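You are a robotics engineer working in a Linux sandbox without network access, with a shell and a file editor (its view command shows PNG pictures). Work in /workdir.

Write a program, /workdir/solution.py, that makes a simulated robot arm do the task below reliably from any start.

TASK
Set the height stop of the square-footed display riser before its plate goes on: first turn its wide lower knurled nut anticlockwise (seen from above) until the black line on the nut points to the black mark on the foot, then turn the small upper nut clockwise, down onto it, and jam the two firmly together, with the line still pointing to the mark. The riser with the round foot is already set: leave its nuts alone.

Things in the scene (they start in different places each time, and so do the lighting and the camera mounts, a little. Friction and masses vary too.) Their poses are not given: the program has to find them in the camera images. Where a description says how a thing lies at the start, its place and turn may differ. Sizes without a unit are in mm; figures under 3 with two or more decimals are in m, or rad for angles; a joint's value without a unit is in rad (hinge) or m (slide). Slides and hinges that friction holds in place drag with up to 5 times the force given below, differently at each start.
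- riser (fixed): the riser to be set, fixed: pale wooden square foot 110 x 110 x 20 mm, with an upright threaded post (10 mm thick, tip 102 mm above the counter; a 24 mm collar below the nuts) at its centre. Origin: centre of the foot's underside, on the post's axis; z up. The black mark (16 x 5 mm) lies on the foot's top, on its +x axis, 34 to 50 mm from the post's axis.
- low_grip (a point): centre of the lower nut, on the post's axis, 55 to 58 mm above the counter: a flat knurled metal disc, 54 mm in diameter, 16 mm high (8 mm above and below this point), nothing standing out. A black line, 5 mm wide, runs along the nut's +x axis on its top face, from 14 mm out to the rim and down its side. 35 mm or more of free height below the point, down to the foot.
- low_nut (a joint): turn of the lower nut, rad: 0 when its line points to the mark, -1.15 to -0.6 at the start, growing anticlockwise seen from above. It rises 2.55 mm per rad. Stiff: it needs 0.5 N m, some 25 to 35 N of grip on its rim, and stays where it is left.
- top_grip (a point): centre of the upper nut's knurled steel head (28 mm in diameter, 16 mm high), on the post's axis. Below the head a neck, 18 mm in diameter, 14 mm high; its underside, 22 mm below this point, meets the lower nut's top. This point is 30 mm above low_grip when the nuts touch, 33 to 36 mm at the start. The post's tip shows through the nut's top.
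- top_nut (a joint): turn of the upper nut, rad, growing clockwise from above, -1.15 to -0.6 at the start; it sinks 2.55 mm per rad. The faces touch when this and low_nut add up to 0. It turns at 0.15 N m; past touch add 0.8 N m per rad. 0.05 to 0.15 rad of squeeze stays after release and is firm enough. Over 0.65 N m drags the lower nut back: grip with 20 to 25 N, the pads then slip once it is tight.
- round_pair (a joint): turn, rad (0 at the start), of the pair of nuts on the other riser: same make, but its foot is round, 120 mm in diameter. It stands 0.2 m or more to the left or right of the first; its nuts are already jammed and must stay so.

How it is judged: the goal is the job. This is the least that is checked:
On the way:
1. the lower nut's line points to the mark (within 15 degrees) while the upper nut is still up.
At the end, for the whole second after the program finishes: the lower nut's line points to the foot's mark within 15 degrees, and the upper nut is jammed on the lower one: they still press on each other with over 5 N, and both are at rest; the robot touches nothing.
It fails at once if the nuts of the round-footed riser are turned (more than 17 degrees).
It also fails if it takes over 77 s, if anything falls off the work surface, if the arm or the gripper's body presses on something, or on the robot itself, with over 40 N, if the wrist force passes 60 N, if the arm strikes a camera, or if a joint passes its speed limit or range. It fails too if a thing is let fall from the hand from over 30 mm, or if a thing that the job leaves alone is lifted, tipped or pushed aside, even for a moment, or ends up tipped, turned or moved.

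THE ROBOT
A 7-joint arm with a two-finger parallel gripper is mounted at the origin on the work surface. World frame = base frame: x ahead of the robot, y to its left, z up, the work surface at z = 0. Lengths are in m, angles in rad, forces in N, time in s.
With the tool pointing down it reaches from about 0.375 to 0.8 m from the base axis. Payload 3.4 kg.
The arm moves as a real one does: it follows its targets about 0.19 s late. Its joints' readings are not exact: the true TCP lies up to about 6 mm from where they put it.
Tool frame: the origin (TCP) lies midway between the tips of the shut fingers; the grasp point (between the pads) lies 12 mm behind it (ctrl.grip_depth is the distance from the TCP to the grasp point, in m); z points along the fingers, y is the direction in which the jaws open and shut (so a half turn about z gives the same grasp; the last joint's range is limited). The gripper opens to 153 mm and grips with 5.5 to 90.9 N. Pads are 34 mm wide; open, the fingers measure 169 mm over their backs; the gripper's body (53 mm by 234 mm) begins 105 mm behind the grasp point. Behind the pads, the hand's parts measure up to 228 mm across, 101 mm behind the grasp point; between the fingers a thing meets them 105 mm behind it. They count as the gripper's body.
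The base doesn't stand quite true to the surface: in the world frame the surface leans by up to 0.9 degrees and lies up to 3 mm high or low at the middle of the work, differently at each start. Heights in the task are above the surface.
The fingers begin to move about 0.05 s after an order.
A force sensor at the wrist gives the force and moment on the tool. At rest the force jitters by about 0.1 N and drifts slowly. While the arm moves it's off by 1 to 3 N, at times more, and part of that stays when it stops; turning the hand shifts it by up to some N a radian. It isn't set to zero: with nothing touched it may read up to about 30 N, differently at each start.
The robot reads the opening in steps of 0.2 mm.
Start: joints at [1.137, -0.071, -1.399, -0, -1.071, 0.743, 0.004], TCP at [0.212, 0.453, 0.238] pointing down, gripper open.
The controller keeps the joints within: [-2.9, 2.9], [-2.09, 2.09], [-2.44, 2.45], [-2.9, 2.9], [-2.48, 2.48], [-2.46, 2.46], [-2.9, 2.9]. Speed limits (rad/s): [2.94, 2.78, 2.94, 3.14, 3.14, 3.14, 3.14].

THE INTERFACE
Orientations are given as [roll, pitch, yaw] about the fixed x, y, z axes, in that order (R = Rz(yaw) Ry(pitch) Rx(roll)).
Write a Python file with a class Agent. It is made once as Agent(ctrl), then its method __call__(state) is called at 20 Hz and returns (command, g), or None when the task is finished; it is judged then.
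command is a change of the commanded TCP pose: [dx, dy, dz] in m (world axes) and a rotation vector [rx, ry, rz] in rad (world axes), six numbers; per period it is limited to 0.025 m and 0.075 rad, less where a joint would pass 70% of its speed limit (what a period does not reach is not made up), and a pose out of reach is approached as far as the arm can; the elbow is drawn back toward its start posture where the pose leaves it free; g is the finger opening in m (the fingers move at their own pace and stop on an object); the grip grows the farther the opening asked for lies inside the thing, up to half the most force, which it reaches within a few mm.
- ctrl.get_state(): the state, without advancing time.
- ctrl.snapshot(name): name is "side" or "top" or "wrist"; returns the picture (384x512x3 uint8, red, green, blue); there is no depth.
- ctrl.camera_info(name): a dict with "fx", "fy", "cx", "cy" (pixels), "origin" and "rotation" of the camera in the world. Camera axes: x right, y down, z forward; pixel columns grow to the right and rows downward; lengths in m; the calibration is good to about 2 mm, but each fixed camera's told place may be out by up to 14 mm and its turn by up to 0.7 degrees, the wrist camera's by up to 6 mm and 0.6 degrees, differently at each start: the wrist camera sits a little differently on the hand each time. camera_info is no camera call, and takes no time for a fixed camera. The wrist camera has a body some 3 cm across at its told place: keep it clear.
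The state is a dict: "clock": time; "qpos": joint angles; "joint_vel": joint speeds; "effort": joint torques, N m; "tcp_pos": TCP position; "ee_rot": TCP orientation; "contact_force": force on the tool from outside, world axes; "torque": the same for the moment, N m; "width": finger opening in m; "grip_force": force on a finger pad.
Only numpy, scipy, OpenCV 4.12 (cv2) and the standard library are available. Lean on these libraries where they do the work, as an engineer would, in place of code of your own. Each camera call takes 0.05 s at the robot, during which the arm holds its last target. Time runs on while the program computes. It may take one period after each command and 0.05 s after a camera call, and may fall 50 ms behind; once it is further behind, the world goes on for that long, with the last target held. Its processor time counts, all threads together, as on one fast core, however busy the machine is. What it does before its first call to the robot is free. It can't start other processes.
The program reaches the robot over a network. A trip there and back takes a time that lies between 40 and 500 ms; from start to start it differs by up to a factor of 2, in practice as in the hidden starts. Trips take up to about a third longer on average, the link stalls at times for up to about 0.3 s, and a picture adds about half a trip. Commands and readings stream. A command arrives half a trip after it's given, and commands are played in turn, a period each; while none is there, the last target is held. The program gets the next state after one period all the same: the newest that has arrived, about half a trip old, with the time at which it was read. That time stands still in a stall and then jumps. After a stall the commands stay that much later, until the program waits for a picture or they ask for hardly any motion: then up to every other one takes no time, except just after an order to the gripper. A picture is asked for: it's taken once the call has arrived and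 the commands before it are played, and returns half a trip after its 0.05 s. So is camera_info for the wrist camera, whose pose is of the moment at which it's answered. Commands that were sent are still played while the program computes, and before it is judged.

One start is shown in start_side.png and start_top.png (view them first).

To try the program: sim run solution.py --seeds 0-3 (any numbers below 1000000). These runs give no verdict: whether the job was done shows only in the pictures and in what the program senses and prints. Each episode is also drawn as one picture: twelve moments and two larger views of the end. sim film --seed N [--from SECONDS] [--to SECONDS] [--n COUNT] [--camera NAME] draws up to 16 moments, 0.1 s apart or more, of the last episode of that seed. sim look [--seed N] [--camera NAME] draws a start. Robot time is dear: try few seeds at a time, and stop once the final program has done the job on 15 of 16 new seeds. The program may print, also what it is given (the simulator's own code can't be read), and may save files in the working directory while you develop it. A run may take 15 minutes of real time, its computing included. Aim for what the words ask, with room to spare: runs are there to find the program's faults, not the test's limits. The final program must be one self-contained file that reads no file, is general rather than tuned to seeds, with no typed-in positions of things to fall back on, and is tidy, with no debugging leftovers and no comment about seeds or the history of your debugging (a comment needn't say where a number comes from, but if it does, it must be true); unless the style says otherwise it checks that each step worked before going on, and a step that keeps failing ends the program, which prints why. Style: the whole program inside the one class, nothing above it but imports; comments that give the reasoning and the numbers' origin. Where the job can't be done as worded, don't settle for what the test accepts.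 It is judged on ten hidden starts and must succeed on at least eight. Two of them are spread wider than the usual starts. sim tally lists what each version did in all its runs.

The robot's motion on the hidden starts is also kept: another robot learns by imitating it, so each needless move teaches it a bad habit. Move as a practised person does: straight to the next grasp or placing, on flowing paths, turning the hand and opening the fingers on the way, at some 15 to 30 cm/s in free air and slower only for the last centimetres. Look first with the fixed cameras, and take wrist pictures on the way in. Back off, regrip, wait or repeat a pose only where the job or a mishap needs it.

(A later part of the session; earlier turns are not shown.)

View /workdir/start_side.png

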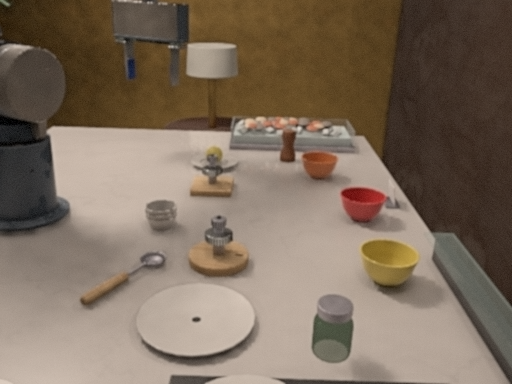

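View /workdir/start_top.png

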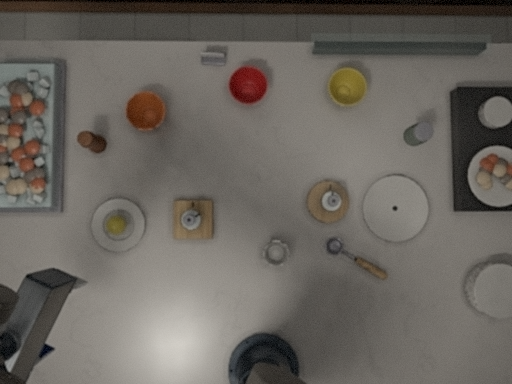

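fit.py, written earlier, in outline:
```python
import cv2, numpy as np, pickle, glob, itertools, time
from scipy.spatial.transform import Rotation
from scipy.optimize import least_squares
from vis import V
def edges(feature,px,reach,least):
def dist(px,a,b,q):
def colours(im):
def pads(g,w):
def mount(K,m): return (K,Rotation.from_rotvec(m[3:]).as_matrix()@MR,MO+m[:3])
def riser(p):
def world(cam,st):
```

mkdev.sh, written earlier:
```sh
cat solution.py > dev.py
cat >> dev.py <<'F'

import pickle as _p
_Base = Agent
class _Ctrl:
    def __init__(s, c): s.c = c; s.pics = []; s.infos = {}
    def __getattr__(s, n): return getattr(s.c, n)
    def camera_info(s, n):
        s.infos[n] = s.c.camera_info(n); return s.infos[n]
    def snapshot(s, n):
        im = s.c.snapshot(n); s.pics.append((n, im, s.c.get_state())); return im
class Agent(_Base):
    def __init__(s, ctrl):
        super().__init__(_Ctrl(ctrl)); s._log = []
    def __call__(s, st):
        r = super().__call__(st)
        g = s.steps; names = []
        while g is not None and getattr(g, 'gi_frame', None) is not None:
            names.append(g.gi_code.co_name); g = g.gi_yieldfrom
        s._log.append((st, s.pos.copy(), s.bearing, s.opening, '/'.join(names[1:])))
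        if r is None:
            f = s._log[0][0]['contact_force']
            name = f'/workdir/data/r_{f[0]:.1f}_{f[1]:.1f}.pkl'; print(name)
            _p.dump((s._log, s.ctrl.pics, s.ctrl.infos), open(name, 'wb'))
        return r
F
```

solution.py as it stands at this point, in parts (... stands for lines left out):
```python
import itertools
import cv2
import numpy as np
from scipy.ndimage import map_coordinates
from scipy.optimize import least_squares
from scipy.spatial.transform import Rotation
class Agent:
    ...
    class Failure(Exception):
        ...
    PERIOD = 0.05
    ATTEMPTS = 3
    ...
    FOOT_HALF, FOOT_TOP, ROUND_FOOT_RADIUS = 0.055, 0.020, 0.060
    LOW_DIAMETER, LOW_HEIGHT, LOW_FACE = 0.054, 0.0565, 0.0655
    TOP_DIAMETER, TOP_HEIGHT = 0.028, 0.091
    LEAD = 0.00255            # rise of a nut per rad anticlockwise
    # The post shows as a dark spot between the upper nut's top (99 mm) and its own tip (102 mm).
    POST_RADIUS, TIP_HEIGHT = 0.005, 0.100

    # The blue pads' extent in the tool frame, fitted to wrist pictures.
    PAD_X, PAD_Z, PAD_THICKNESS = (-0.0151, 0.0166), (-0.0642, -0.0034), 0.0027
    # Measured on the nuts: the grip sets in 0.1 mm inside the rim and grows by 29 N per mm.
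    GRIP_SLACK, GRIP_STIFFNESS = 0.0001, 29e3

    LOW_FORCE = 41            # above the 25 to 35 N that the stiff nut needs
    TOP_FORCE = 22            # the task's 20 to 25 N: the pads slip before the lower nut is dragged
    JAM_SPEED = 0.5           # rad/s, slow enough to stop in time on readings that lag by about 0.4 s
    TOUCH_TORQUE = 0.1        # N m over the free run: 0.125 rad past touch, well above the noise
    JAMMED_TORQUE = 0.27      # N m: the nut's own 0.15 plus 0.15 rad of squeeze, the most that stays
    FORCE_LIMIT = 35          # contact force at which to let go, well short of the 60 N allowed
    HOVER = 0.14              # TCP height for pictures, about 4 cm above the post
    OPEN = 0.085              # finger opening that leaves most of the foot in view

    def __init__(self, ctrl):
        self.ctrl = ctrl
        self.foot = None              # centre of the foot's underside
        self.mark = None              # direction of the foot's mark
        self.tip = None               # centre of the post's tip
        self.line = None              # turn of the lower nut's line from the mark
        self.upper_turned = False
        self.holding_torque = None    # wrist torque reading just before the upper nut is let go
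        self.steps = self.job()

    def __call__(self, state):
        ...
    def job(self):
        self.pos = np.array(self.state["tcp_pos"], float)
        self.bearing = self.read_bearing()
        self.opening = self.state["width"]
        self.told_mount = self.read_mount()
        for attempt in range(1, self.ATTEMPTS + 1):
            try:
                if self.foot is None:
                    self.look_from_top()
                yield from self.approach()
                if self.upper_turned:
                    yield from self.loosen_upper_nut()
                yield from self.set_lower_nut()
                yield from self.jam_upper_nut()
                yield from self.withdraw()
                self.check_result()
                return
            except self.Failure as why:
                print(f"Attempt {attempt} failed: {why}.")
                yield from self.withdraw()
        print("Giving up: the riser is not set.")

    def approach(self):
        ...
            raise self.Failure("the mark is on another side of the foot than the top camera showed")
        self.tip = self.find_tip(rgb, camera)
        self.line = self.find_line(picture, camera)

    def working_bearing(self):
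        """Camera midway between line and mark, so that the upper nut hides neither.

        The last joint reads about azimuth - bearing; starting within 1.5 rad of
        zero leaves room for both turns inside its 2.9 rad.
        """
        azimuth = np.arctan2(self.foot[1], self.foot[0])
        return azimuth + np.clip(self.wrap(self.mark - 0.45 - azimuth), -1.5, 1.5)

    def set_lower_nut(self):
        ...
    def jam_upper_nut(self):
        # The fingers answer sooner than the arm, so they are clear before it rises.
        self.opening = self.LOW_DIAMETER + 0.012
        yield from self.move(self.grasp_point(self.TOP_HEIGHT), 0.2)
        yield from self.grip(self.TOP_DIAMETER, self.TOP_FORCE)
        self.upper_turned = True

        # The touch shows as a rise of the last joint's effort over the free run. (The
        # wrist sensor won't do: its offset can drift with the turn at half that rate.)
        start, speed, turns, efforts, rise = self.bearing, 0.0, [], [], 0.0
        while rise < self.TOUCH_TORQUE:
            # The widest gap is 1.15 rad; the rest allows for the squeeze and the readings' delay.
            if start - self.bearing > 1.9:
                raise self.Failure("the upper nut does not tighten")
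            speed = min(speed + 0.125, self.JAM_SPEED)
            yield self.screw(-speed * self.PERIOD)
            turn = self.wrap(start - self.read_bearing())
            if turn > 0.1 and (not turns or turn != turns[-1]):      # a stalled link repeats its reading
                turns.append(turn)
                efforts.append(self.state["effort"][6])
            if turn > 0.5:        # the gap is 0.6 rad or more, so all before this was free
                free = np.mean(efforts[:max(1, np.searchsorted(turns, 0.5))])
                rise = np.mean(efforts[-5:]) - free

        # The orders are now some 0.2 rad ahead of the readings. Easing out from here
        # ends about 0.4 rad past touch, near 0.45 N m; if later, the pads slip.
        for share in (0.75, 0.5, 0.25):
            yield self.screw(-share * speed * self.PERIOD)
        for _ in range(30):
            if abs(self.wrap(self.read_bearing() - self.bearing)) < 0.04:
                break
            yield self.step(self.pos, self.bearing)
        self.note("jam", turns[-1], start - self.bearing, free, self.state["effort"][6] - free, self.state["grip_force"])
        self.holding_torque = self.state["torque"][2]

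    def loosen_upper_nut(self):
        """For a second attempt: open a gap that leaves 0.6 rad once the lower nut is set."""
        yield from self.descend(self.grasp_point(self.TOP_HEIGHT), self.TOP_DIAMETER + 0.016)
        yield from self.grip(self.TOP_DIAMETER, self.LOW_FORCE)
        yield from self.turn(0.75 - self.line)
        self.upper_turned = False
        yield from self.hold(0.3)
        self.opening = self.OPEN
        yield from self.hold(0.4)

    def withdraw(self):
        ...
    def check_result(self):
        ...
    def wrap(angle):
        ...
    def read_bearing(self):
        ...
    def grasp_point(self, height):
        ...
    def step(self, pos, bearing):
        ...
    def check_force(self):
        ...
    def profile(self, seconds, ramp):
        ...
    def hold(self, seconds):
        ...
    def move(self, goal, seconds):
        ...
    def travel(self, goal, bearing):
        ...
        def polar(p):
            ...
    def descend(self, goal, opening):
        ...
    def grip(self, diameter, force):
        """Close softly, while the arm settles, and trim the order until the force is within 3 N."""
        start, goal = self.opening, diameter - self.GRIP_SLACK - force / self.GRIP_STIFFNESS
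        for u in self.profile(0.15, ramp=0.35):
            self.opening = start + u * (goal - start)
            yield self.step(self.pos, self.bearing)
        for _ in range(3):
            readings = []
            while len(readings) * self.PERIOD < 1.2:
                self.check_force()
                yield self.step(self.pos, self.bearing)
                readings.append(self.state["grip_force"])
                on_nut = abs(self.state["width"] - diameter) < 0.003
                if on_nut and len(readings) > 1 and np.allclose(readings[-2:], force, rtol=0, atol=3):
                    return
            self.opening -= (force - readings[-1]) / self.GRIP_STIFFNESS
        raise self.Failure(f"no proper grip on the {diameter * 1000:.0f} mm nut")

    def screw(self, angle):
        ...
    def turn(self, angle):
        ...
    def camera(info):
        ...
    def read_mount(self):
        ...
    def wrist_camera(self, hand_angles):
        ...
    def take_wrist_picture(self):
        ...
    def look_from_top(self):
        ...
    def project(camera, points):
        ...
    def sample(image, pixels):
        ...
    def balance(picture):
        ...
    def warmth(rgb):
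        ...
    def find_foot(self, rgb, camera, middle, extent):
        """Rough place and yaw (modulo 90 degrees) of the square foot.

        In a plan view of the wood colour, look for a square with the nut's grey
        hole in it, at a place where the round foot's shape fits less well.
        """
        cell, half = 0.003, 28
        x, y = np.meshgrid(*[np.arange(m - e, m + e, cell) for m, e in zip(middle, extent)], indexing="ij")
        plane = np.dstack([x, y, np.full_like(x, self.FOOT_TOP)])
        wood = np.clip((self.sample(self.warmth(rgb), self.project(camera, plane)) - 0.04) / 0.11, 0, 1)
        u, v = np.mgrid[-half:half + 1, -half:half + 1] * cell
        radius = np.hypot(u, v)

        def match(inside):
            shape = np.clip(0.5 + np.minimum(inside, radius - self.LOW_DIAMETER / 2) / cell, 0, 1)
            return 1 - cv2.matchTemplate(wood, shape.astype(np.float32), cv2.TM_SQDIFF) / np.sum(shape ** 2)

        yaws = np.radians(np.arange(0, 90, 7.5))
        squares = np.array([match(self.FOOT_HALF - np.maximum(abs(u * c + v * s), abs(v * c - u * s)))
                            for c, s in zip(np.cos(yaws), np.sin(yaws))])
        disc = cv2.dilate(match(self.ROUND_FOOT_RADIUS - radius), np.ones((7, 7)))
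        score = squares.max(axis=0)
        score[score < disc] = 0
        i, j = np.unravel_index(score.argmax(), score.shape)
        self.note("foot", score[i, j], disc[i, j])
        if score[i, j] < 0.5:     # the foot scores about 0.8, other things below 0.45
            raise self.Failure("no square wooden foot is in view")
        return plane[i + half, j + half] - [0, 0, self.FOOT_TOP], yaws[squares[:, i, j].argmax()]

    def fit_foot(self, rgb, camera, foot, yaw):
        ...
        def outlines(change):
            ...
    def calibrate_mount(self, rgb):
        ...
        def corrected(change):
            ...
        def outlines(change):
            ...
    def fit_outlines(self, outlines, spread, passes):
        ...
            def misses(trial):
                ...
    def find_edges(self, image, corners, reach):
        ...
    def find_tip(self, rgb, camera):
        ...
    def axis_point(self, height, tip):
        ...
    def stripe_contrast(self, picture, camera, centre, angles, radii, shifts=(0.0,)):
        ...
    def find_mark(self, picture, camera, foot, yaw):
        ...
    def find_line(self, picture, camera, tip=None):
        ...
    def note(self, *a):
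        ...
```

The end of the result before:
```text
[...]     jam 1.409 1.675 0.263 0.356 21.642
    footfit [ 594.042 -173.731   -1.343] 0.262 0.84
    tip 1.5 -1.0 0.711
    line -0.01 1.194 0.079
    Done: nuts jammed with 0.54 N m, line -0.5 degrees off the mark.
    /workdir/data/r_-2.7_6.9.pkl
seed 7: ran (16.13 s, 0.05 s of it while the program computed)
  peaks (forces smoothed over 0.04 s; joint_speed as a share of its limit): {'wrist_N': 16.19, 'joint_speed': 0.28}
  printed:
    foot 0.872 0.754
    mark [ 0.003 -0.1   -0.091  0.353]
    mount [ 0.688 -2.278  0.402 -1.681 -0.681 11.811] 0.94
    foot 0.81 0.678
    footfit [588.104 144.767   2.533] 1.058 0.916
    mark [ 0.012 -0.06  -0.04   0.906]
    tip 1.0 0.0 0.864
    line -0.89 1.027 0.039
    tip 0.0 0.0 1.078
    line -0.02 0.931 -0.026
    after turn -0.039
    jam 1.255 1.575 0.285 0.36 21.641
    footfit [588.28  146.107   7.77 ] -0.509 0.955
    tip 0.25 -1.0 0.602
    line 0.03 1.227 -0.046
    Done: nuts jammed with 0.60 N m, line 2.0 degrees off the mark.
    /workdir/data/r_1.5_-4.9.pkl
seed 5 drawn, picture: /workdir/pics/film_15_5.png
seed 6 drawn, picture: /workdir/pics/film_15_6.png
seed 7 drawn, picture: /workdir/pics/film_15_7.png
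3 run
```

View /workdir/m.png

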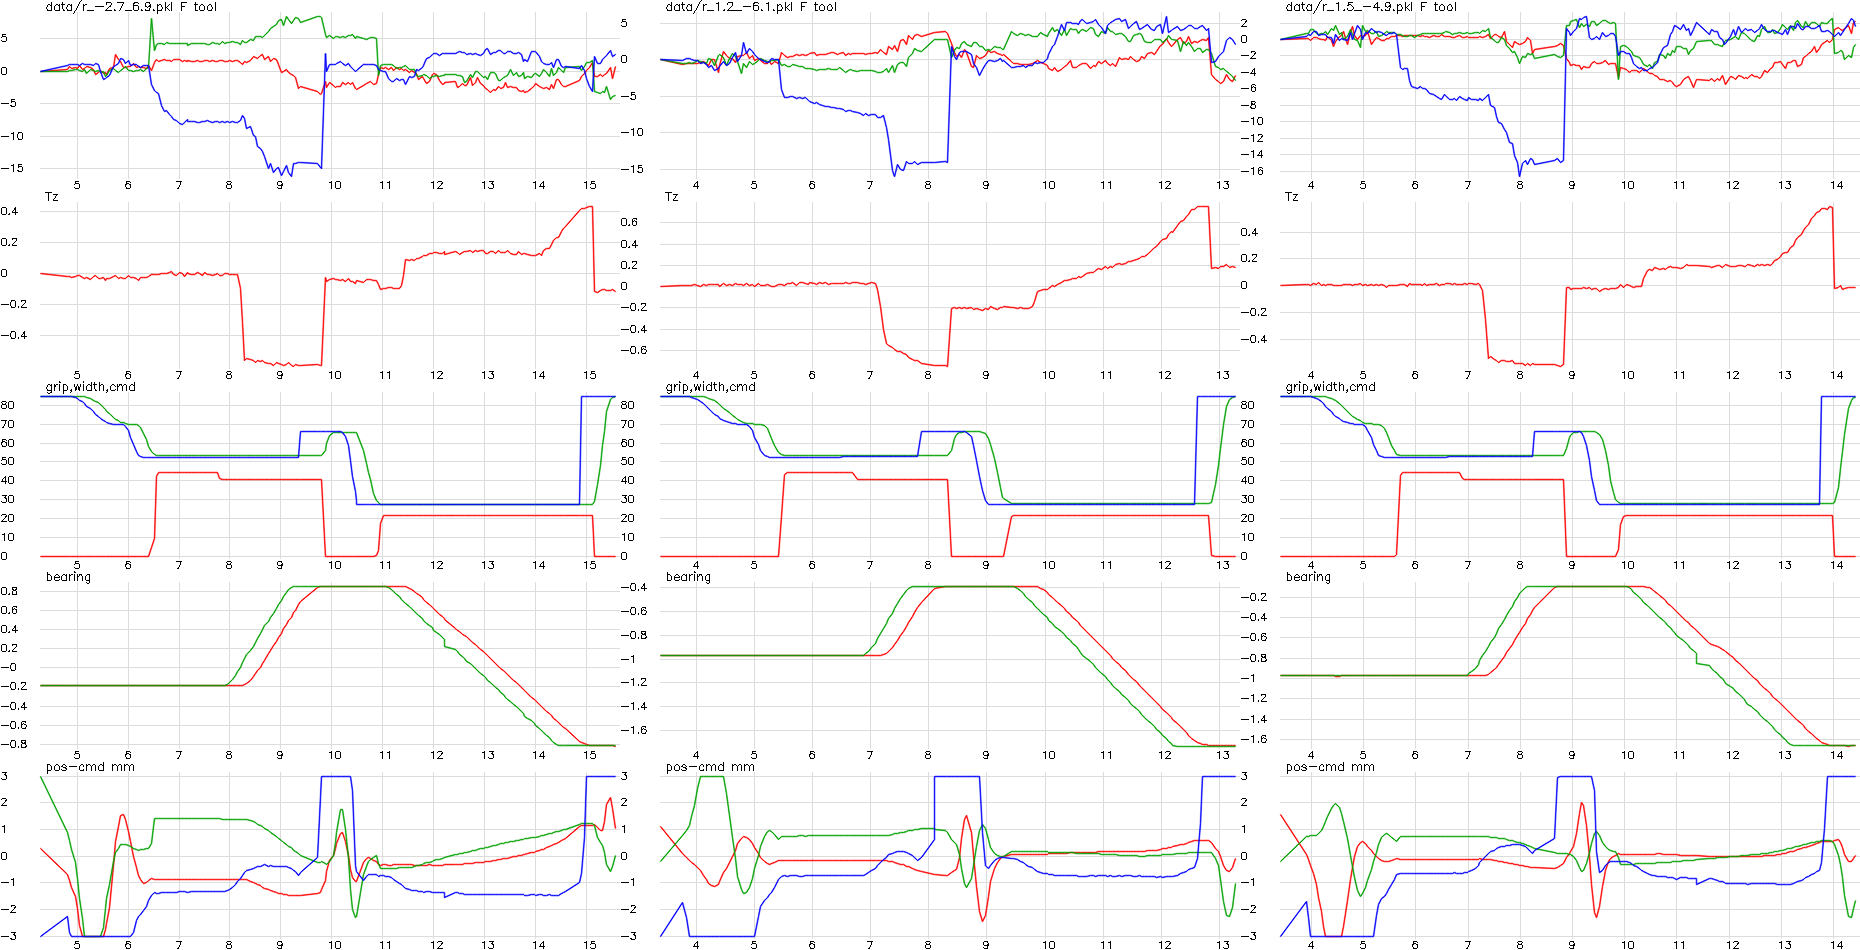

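```bash
cd /workdir; python3 - <<'E'
import pickle,glob,numpy as np
for f in glob.glob('data/r_*'):
    L=pickle.load(open(f,'rb'))[0]
    J=[l for l in L if l[4]=='jam_upper_nut']
    b=np.unwrap([l[0]['ee_rot'][2] for l in J]); t=b[0]-b; e=np.array([l[0]['effort'][6] for l in J])
    m=(t>.1)&(t<t[-1]-.55); x=e[m]
    print(len(x),x.std().round(3),np.convolve(x-x[:16].mean(),np.ones(5)/5,'valid').round(2))
    P=np.array([l[0]['tcp_pos'] for l in L]);T=np.array([l[0]['clock'] for l in L])
    print((np.linalg.norm(P[4:]-P[:-4],axis=1)/np.maximum(T[4:]-T[:-4],1e-3))[:110:4].round(2))
E
```

View /workdir/pics/film_15_7.png

```text
38 0.037 [-0.01  0.    0.01  0.    0.    0.01  0.01 -0.   -0.    0.   -0.   -0.01
 -0.01 -0.01 -0.02 -0.03 -0.05 -0.04 -0.04 -0.02  0.    0.03  0.03  0.02
  0.01  0.   -0.01 -0.01 -0.    0.01  0.    0.01  0.02  0.01]
[0.   0.   0.02 0.11 0.21 0.16 0.23 0.27 0.27 0.28 0.29 0.29 0.27 0.18
 0.06 0.   0.01 0.05 0.15 0.16 0.08 0.02 0.   0.   0.   0.   0.   0.  ]
40 0.035 [ 0.    0.01  0.01 -0.01 -0.02 -0.02 -0.    0.01  0.03  0.03  0.02  0.
 -0.   -0.02 -0.01  0.01  0.02  0.01  0.02  0.02  0.01  0.    0.   -0.01
 -0.    0.01  0.02  0.02  0.03  0.03  0.03  0.02  0.02  0.02  0.02  0.03]
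[0.   0.   0.05 0.12 0.14 0.1  0.24 0.26 0.26 0.27 0.27 0.28 0.28 0.28
 0.29 0.29 0.3  0.3  0.26 0.18 0.05 0.01 0.04 0.11 0.17 0.13 0.03 0.  ]
26 0.037 [ 0.    0.02  0.02  0.01  0.01 -0.01 -0.   -0.01 -0.01 -0.01  0.01 -0.01
  0.    0.01  0.01 -0.02 -0.01 -0.02 -0.02 -0.02 -0.01  0.  ]
[0.   0.   0.06 0.17 0.24 0.26 0.26 0.26 0.27 0.25 0.18 0.26 0.21 0.14
 0.04 0.   0.02 0.1  0.17 0.14 0.05 0.01 0.   0.   0.   0.   0.   0.  ]
```

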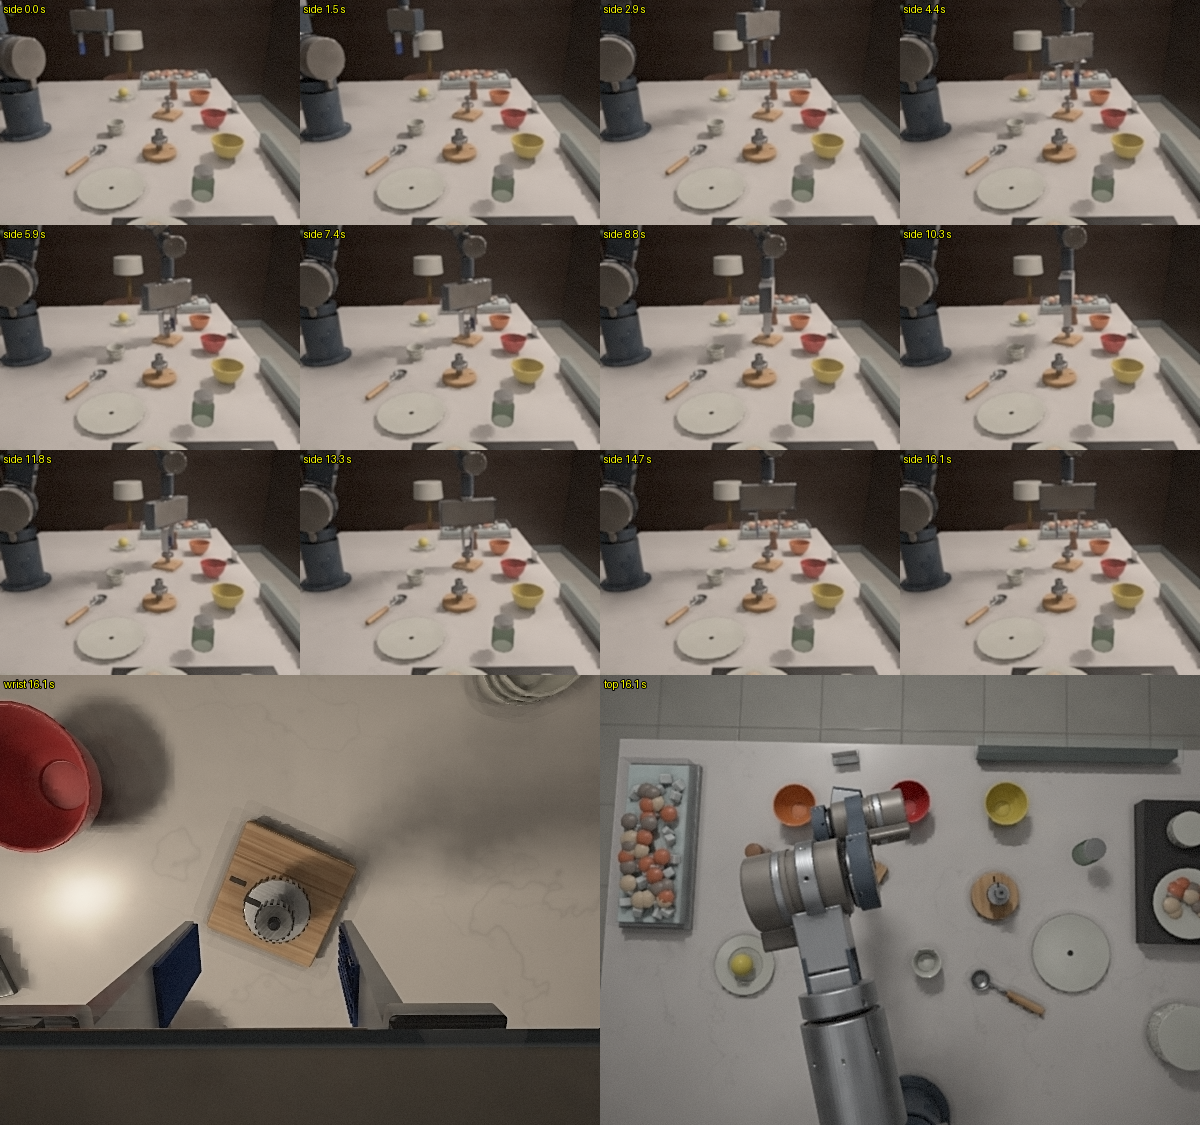

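```bash
cd /workdir; python3 - <<'E'
s=open('solution.py').read()
def rep(a,b):
    global s
    assert a in s,a
    s=s.replace(a,b)
rep("sets in 0.1 mm inside the rim and grows by 29 N per mm","sets in about 0.15 mm inside the rim and grows by about 31 N per mm")
rep("0.0001, 29e3","0.00015, 31e3")
rep("TOP_FORCE = 22 ","TOP_FORCE = 21.5")
rep("TOP_FORCE = 21.5           #","TOP_FORCE = 21.5          #")
rep("JAM_SPEED = 0.5 ","JAM_SPEED = 0.45")
rep("TOUCH_TORQUE = 0.1        # N m over the free run: 0.125 rad past touch, well above the noise","TOUCH_TORQUE = 0.085      # N m over the free run: 0.1 rad past touch; the mean of 5 readings jitters by 0.02")
rep("speed + 0.125","speed + 0.15")
rep("> 1.9:","> 2.0:")
rep("for share in (0.75, 0.5, 0.25)","for share in (0.65, 0.3)")
rep("near 0.45 N m; if later, the pads slip","near 0.5 N m, short of the 0.65 that drags the lower nut")
rep("within 3 N.","within 12%.")
rep("force, rtol=0, atol=3)","force, rtol=0.12)")
rep("within 1.5 rad","within 1.4 rad"); rep("-1.5, 1.5)","-1.4, 1.4)")
open('solution.py','w').write(s)
E
mv data/r_* old/; bash mkdev.sh
cat dev.py > inj1.py; cat >> inj1.py <<'E'
_B2=Agent
class Agent(_B2):
    n=0
    def jam_upper_nut(s):
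        s.n+=1
        if s.n==1: s.TOP_FORCE,s.TOUCH_TORQUE=38,0.46
        else: s.TOP_FORCE,s.TOUCH_TORQUE=_B2.TOP_FORCE,_B2.TOUCH_TORQUE
        yield from super().jam_upper_nut()
E
sed 's/38,0.46/21.5,1e-3/' inj1.py > inj2.py
sim run inj1.py --seeds 0; sim run inj2.py --seeds 5
mkdir -p looks; for s in $(seq 100 219); do p=$(sim look --seed $s --camera top | awk '{print $2}'); mv $p looks/$s.png; done
cat > toptest.py <<'E'
import cv2,numpy as np,glob
from scipy.spatial.transform import Rotation
from solution import Agent
K=np.array([[420.48,0,260.87],[0,420.48,187.09],[0,0,1]])
cam=(K,Rotation.from_euler('xyz',[-3.077,0,-1.56]).as_matrix(),np.array([.453,.02,1.225]))
R=[];T=[]
for f in sorted(glob.glob('looks/*')):
    im=cv2.imread(f)[...,::-1]; a=Agent(None); n={}; a.note=lambda k,*v:n.__setitem__(k,v)
    try:
        foot,yaw=a.find_foot(a.balance(im),cam,(.5,0),(.4,.65)); m=a.find_mark(im,cam,foot,yaw)
    except Exception as e: print(f,e,n); continue
    c=np.sort(n['mark'][0]); R.append([*foot[:2],m,n['foot'][0],n['foot'][0]-n['foot'][1],c[-1],c[-1]-c[-2]])
    p=a.project(cam,foot+[0,0,.02]).astype(int); t=cv2.resize(im[p[1]-32:p[1]+32,p[0]-32:p[0]+32,::-1],(128,128))
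    cv2.circle(t,(int(64-58*np.sin(m)),int(64-58*np.cos(m))),3,(0,255,0),-1); T.append(t)
R=np.array(R); print(len(R),R.min(0).round(3),R.max(0).round(3))
T+=[T[0]*0]*(120-len(T)); cv2.imwrite('m.png',np.vstack([np.hstack(T[i*12:i*12+12]) for i in range(10)]))
E
python3 toptest.py
```

View /workdir/m.png

```text
seed 0: ran (16.46 s)
  peaks (forces smoothed over 0.04 s; joint_speed as a share of its limit): {'wrist_N': 17.59, 'joint_speed': 0.28}
  printed:
    foot 0.855 0.746
    mark [ 0.011 -0.004  0.008  0.34 ]
    mount [-2.601  2.962  1.28   6.152 -0.761  3.828] 0.978
    foot 0.77 0.683
    footfit [ 528.994 -242.353   -0.119] 0.996 0.791
    mark [ 0.002 -0.049 -0.01   1.024]
    tip 1.0 0.0 0.822
    line -0.62 1.205 -0.028
    tip 1.0 0.75 1.069
    line 0.0 1.25 0.095
    after turn -0.01
    jam 1.342 1.574 0.292 0.582 36.959
    footfit [ 527.393 -239.089    4.498] -0.574 0.848
    tip 1.0 -1.25 0.578
    line -0.15 1.184 0.049
    Done: nuts jammed with 0.73 N m, line -8.6 degrees off the mark.
    /workdir/data/r_2.7_5.2.pkl
seed 0 drawn, picture: /workdir/pics/film_16_0.png
1 run
seed 5: ran (25.88 s)
  peaks (forces smoothed over 0.04 s; joint_speed as a share of its limit): {'wrist_N': 15.51, 'joint_speed': 0.28}
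  printed:
    foot 0.927 0.837
    mark [ 0.01   0.029 -0.085  0.224]
    mount [ 4.839  2.313 -2.563 -0.789  0.169 -4.117] 0.899
    foot 0.809 0.71
    footfit [502.515  97.056  -0.504] 1.082 0.823
    mark [ 0.009  0.018 -0.04   0.56 ]
    tip 0.25 1.0 1.115
    line -0.59 0.962 -0.044
    tip 0.0 1.75 1.427
    line 0.01 1.034 0.016
    after turn -0.005
    jam 0.605 0.809 0.305 -0.056 21.212
    Attempt 1 failed: the upper nut was tightened with only 0.16 N m.
    mount [ 4.871  2.378 -2.826 -0.181  0.103 -3.558] 0.907
    foot 0.799 0.7
    footfit [501.812  97.059   0.752] 1.081 0.823
    mark [ 0.026  0.083 -0.045  0.564]
    tip 0.5 0.75 0.986
    line 0.01 0.707 0.033
    tip 1.25 1.5 1.054
    line -0.01 1.083 0.041
    after turn -0.031
    jam 0.952 1.124 0.3 0.156 21.269
    footfit [500.938  98.366   3.819] -0.493 0.955
    tip 0.75 0.25 0.986
    line 0.02 0.866 0.01
    Done: nuts jammed with 0.39 N m, line 0.3 degrees off the mark.
    /workdir/data/r_1.2_-6.1.pkl
seed 5 drawn, picture: /workdir/pics/film_17_5.png
1 run
120 [ 0.34  -0.305 -0.785  0.635  0.042  0.16   0.148] [0.691 0.295 0.916 0.952 0.149 0.464 0.452]
```

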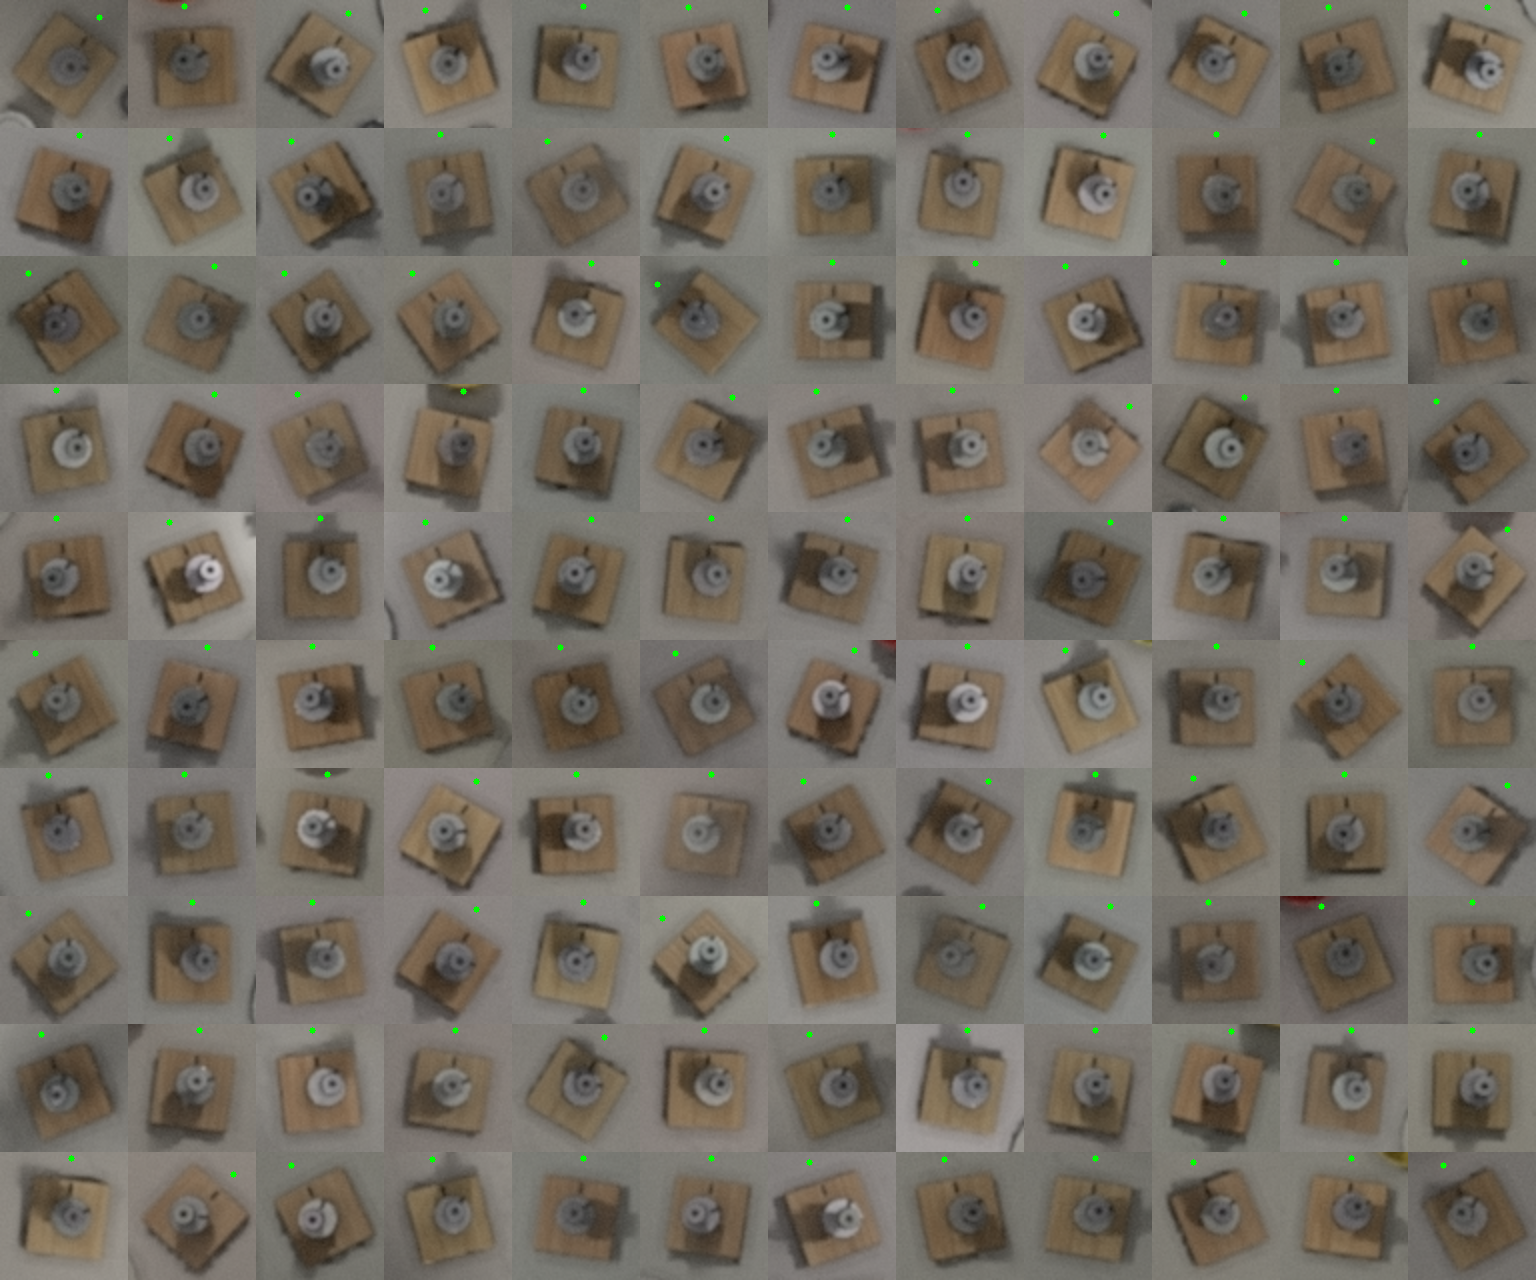

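```bash
cd /workdir; python3 - <<'E'
s=open('solution.py').read()
def rep(a,b):
    global s
    assert a in s,a
    s=s.replace(a,b)
rep("- 0.04) / 0.11","- 0.03) / 0.09")
rep("        self.upper_turned = False\n        self.holding","        self.upper_turn = 0.0         # how far the hand has turned the upper nut clockwise\n        self.holding")
rep("if self.upper_turned:","if self.upper_turn > 0:")
rep("        self.upper_turned = True\n","")
rep("            yield self.screw(-speed * self.PERIOD)\n","            yield self.screw(-speed * self.PERIOD)\n            self.upper_turn += speed * self.PERIOD\n")
rep("""        yield from self.turn(0.75 - self.line)
        self.upper_turned = False
        yield from self.hold(0.3)
""","""        angle = min(0.75 - self.line, self.upper_turn)      # never above where it started
        yield from self.turn(angle)
        self.upper_turn -= angle
        # Let the arm end its turn, then the fingers open wide enough for the lower nut.
        yield from self.hold(0.3)
""")
open('solution.py','w').write(s)
E
cat >> toptest.py <<'E'
for k,nm in enumerate('x y mark score margin markc'.split()): print(nm,100+R[:,k].argmin(),100+R[:,k].argmax())
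E
python3 toptest.py; mv data/r_* old/; bash mkdev.sh
```

```text
120 [ 0.34  -0.305 -0.785  0.787  0.071  0.16   0.148] [0.691 0.295 0.916 0.956 0.158 0.447 0.445]
x 111 119
y 145 114
mark 144 129
score 139 182
margin 177 218
markc 177 182
```

```bash
cd /workdir; for s in 177 111 119 144 129 149; do sim run dev.py --seeds $s | grep -v drawn; done
```

```text
seed 177: ran (14.59 s, 0.05 s of it while the program computed)
  peaks (forces smoothed over 0.04 s; joint_speed as a share of its limit): {'wrist_N': 15.39, 'joint_speed': 0.28}
  printed:
    foot 0.812 0.726
    mark [ 0.005 -0.005 -0.012  0.176]
    mount [ 2.67   1.6   -0.802 -5.003 -0.571 -4.834] 0.91
    foot 0.77 0.669
    footfit [498.204 193.219  -4.547] 1.437 0.882
    mark [-0.001 -0.063 -0.053  0.499]
    tip -0.5 3.0 0.957
    line -0.78 0.757 -0.067
    tip -1.75 3.0 0.789
    line -0.03 0.736 0.008
    after turn -0.012
    jam 1.34 1.619 0.292 0.28 21.005
    footfit [497.115 194.198   4.521] -0.125 0.871
    tip -0.25 1.5 0.651
    line 0.03 0.717 -0.009
    Done: nuts jammed with 0.47 N m, line 1.6 degrees off the mark.
    /workdir/data/r_1.7_4.9.pkl
1 run
seed 111: ran (15.54 s, 0.11 s of it while the program computed)
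  peaks (forces smoothed over 0.04 s; joint_speed as a share of its limit): {'wrist_N': 24.59, 'joint_speed': 0.27}
  printed:
    foot 0.776 0.668
    mark [ 0.011  0.011 -0.028  0.348]
    mount [-1.177  1.259 -0.184  0.812  0.742  7.066] 0.985
    foot 0.779 0.652
    footfit [ 336.969 -270.021    8.229] 1.25 0.695
    mark [ 0.028 -0.034 -0.004  0.761]
    tip 0.5 1.0 0.346
    line -1.03 0.491 -0.011
    tip 1.75 3.0 0.828
    line 0.04 0.585 -0.055
    after turn 0.013
    jam 1.189 1.371 0.291 0.195 20.182
    footfit [ 335.847 -268.525   11.954] -0.319 0.709
    tip 0.75 0.5 0.299
    line 0.05 0.551 0.015
    Done: nuts jammed with 0.41 N m, line 2.4 degrees off the mark.
    /workdir/data/r_3.2_-3.3.pkl
1 run
seed 119: ran (15.26 s)
  peaks (forces smoothed over 0.04 s; joint_speed as a share of its limit): {'wrist_N': 7.93, 'joint_speed': 0.27}
  printed:
    foot 0.869 0.735
    mark [0.014 0.035 0.01  0.308]
    mount [-5.066  1.228  1.776 -4.821 -2.986 -1.828] 0.963
    foot 0.812 0.672
    footfit [700.069 -35.862  -3.615] 1.399 0.906
    mark [-0.003  0.049  0.001  1.185]
    tip 0.5 0.25 0.992
    line -0.6 1.03 0.022
    tip -0.25 0.75 1.688
    line 0.01 1.196 -0.042
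    after turn 0.002
    jam 1.339 1.506 0.3 0.223 20.955
    footfit [699.778 -33.86    4.021] -0.169 0.879
    tip 0.25 -1.0 0.616
    line 0.03 1.146 -0.004
    Done: nuts jammed with 0.44 N m, line 1.5 degrees off the mark.
    /workdir/data/r_-2.4_1.6.pkl
1 run
seed 144: ran (15.2 s)
  peaks (forces smoothed over 0.04 s; joint_speed as a share of its limit): {'wrist_N': 15.76, 'joint_speed': 0.28}
  printed:
    foot 0.923 0.813
    mark [-0.05   0.044  0.013  0.238]
    mount [ 2.256 -1.33  -7.023 -3.892  0.101 -2.218] 0.911
    foot 0.837 0.693
    footfit [577.7    24.587   5.986] 0.81 0.856
    mark [0.018 0.024 0.004 0.56 ]
    tip 0.5 0.5 0.456
    line -1.06 0.738 -0.009
    tip 1.75 2.5 0.864
    line 0.01 0.833 -0.025
    after turn 0.011
    jam 1.312 1.506 0.292 0.266 20.589
    footfit [575.969  26.1    10.71 ] -0.766 0.733
    tip 0.25 -0.25 0.331
    line 0.03 0.738 0.007
    Done: nuts jammed with 0.48 N m, line 1.5 degrees off the mark.
    /workdir/data/r_-3.9_-0.9.pkl
1 run
seed 129: ran (14.11 s)
  peaks (forces smoothed over 0.04 s; joint_speed as a share of its limit): {'wrist_N': 16.85, 'joint_speed': 0.28}
  printed:
    foot 0.892 0.748
    mark [0.305 0.004 0.005 0.01 ]
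    mount [-1.309 -2.082 -2.501 -0.31  -1.303  0.245] 0.962
    foot 0.816 0.672
    footfit [542.674 265.699   0.601] 0.894 0.724
    mark [ 0.501  0.034 -0.032  0.003]
    tip 0.0 1.5 0.511
    line -0.97 0.615 0.028
    tip 0.5 0.75 0.813
    line -0.06 0.645 -0.025
    after turn -0.054
    jam 1.257 1.461 0.289 0.225 21.166
    footfit [539.175 267.956   3.673] 0.9 0.946
    tip -0.75 -0.5 0.343
    line 0.01 0.565 0.02
    Done: nuts jammed with 0.41 N m, line 0.4 degrees off the mark.
    /workdir/data/r_0.1_1.6.pkl
1 run
seed 149: ran (15.09 s)
  peaks (forces smoothed over 0.04 s; joint_speed as a share of its limit): {'wrist_N': 13.36, 'joint_speed': 0.27}
  printed:
    foot 0.785 0.649
    mark [ 0.309  0.009  0.043 -0.064]
    mount [-0.059 -1.653  4.195 -0.33  -0.474  1.37 ] 0.956
    foot 0.842 0.711
    footfit [ 590.401 -273.174   -7.741] 0.343 0.931
    mark [ 0.905  0.011  0.067 -0.006]
    tip 1.5 -1.25 0.643
    line -0.9 1.196 -0.01
    tip 2.5 -0.75 0.888
    line -0.03 1.194 0.01
    after turn -0.027
    jam 0.901 1.079 0.283 0.196 21.442
    footfit [ 589.268 -271.426    0.382] 0.343 0.924
    tip 2.25 -1.75 0.501
    line 0.01 1.104 0.022
    Done: nuts jammed with 0.40 N m, line 1.1 degrees off the mark.
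    /workdir/data/r_-0.8_1.4.pkl
1 run
```

```bash
cd /workdir; python3 plot.py data/r_3.2_-3.3.pkl data/r_-3.9_-0.9.pkl data/r_1.7_4.9.pkl; python3 -c "
import pickle,cv2,numpy as np
o=[]
for f in ['3.2_-3.3','-3.9_-0.9','1.7_4.9']:
    P=pickle.load(open(f'data/r_{f}.pkl','rb'))[1]
    o.append(np.hstack([cv2.resize(p[1][70:330,120:380,::-1],None,fx=2,fy=2) for p in P[1:]]))
cv2.imwrite('m2.png',np.vstack(o))"
```

View /workdir/m.png

View /workdir/m2.png

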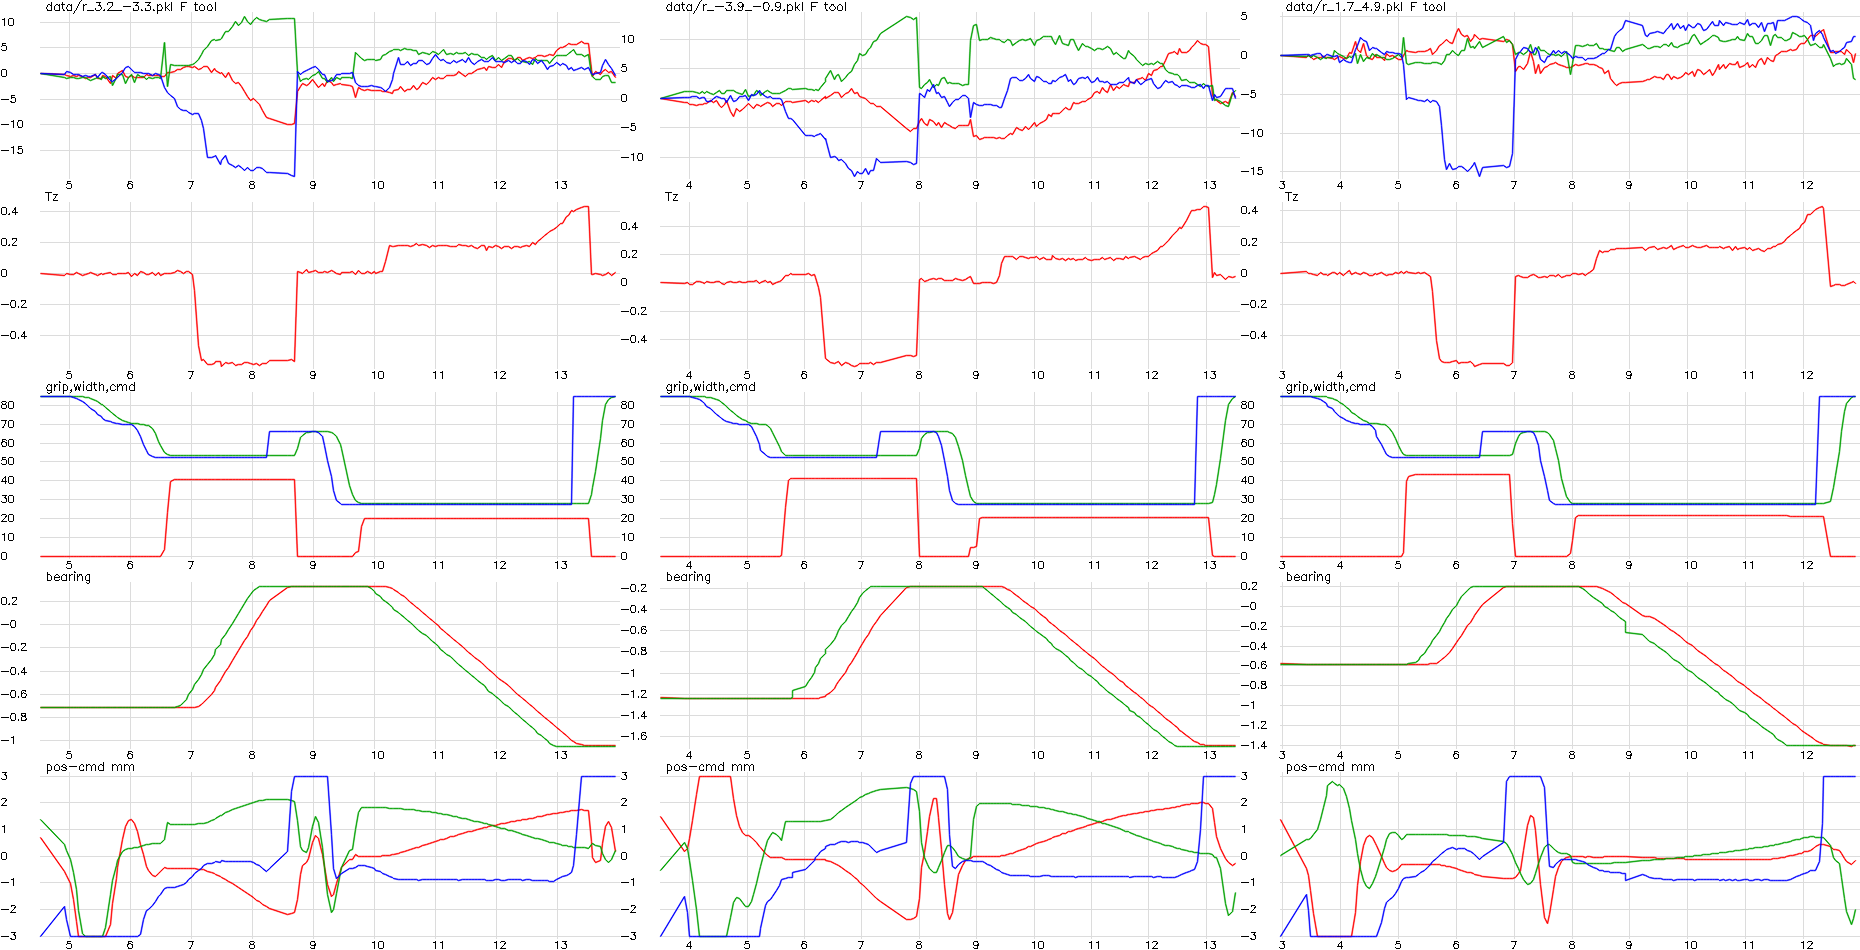

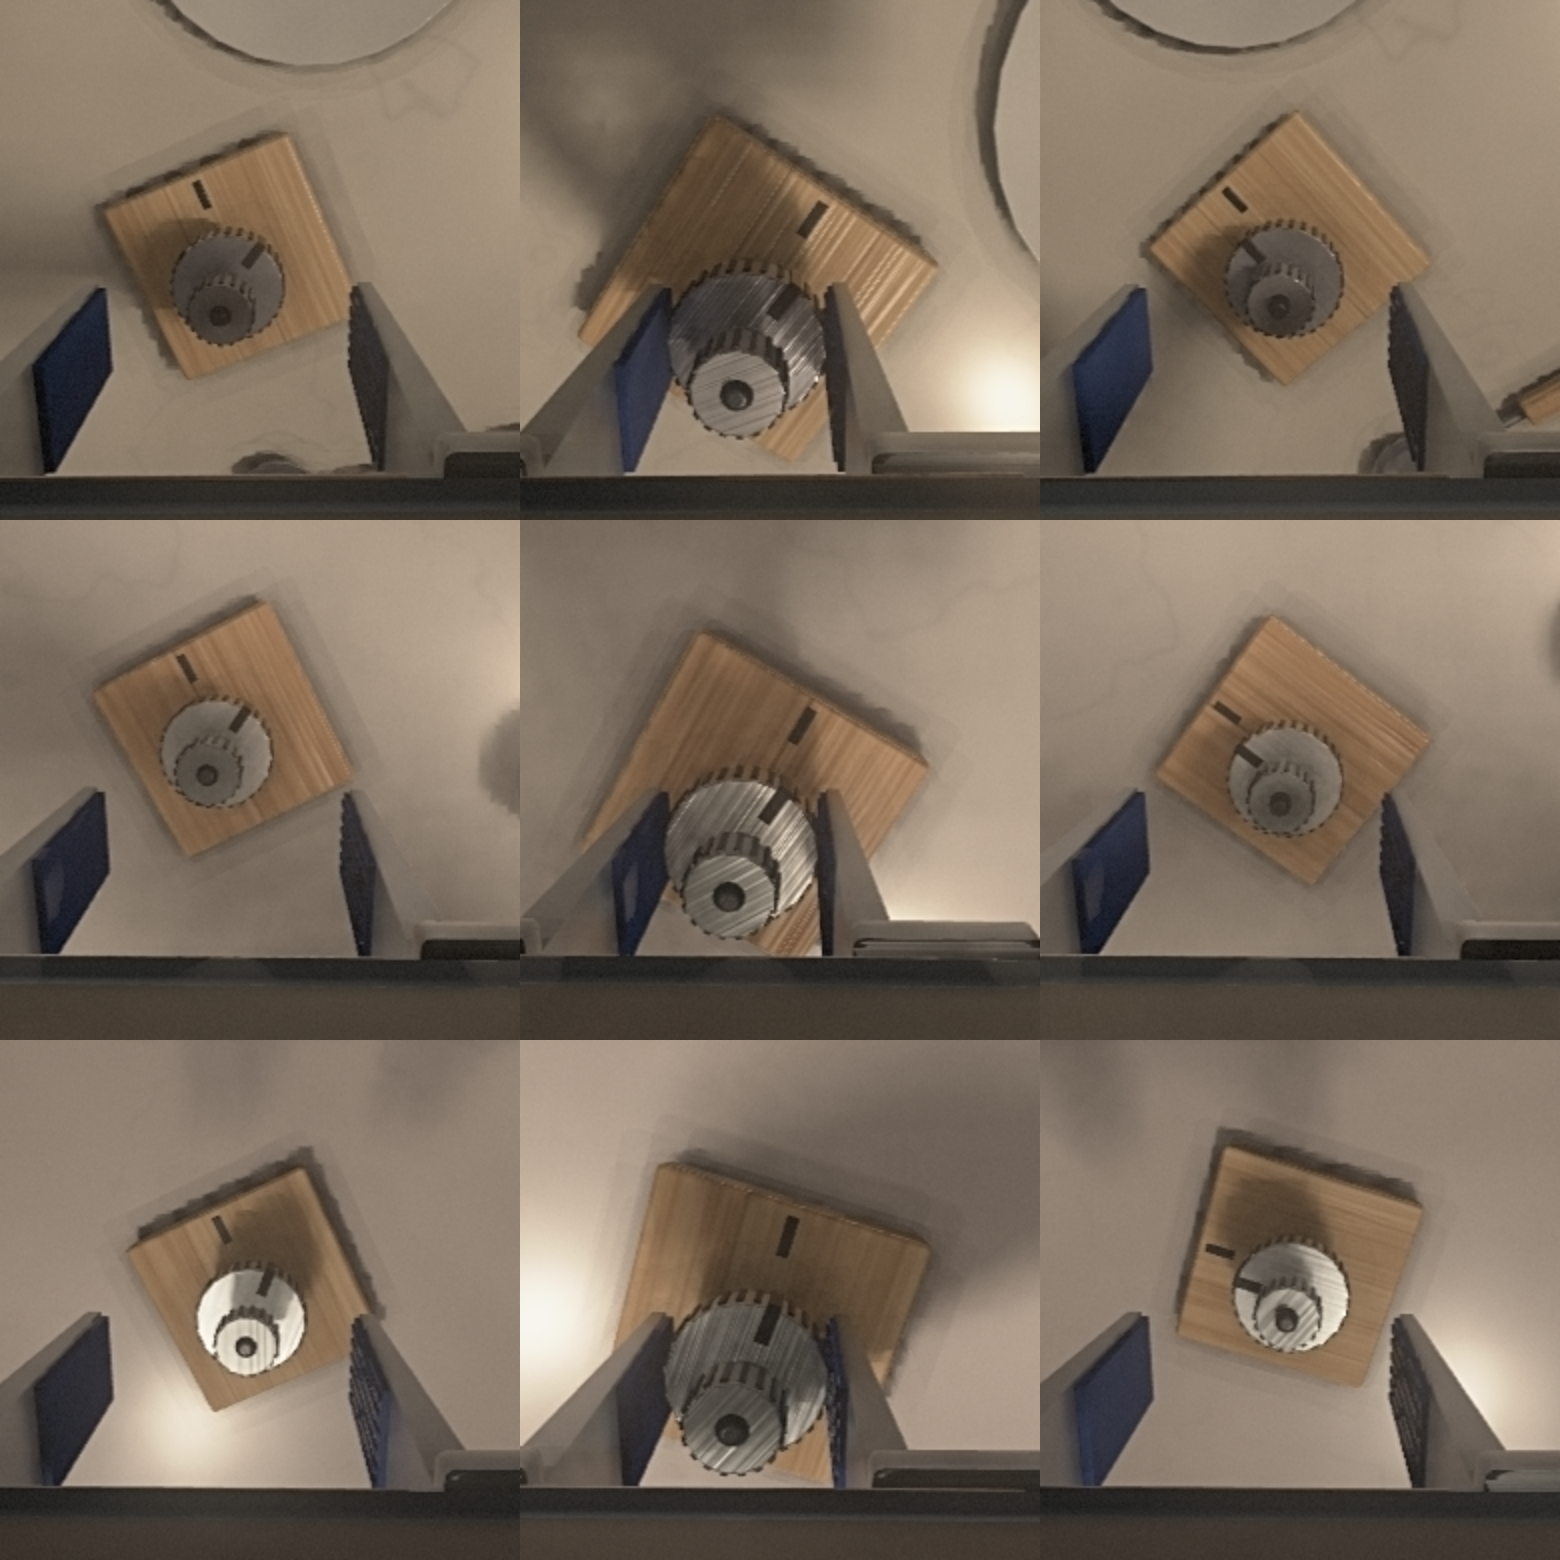

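```bash
cd /workdir; cat > padtest.py <<'E'
import pickle,glob,numpy as np
from solution import Agent
from fit import MR,MO
rng=np.random.default_rng(0)
class T(Agent):
    def fit_outlines(s,o,sp,ps):
        (b,_),_,(d,_),_=ps
        c={'blue':b,'dark':d,'mix':b+np.clip(0.65+d,0,0.3)}[s.mode]
        return super().fit_outlines(o,sp,[(c,16),(c,8),(d,4),(d,2.5)])
res={m:[] for m in('blue','dark','mix')}
for f in glob.glob('data/r_*')+glob.glob('old/r_*'):
    _,P,I=pickle.load(open(f,'rb'))
    for n,im,st in (P[1],P[-1]):
        a=T(None); a.note=lambda *x:None; a.state=st; K=a.camera(I['wrist'])[0]; rgb=a.balance(im)
        a.mode='blue'; a.told_mount=(K,MR,MO); ref=a.calibrate_mount(rgb); r0=a.project(ref,np.zeros(3))
        for k in range(6):
            v=rng.normal(size=3); v*=.009/np.linalg.norm(v); a.told_mount=(K,ref[1],ref[2]+v)
            for a.mode in res:
                try: e=np.linalg.norm(a.project(a.calibrate_mount(rgb),np.zeros(3))-r0)
                except a.Failure: e=99
                res[a.mode].append(e)
for m,r in res.items(): r=np.array(r); print(m,len(r),(r==99).sum(),((r>1)&(r<99)).sum(),r[r<99].max())
E
OMP_NUM_THREADS=1 python3 padtest.py
```

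```text
blue 168 4 0 0.15301787604946915
dark 168 2 0 0.13644782868620325
mix 168 0 0 0.13744755351334043
```

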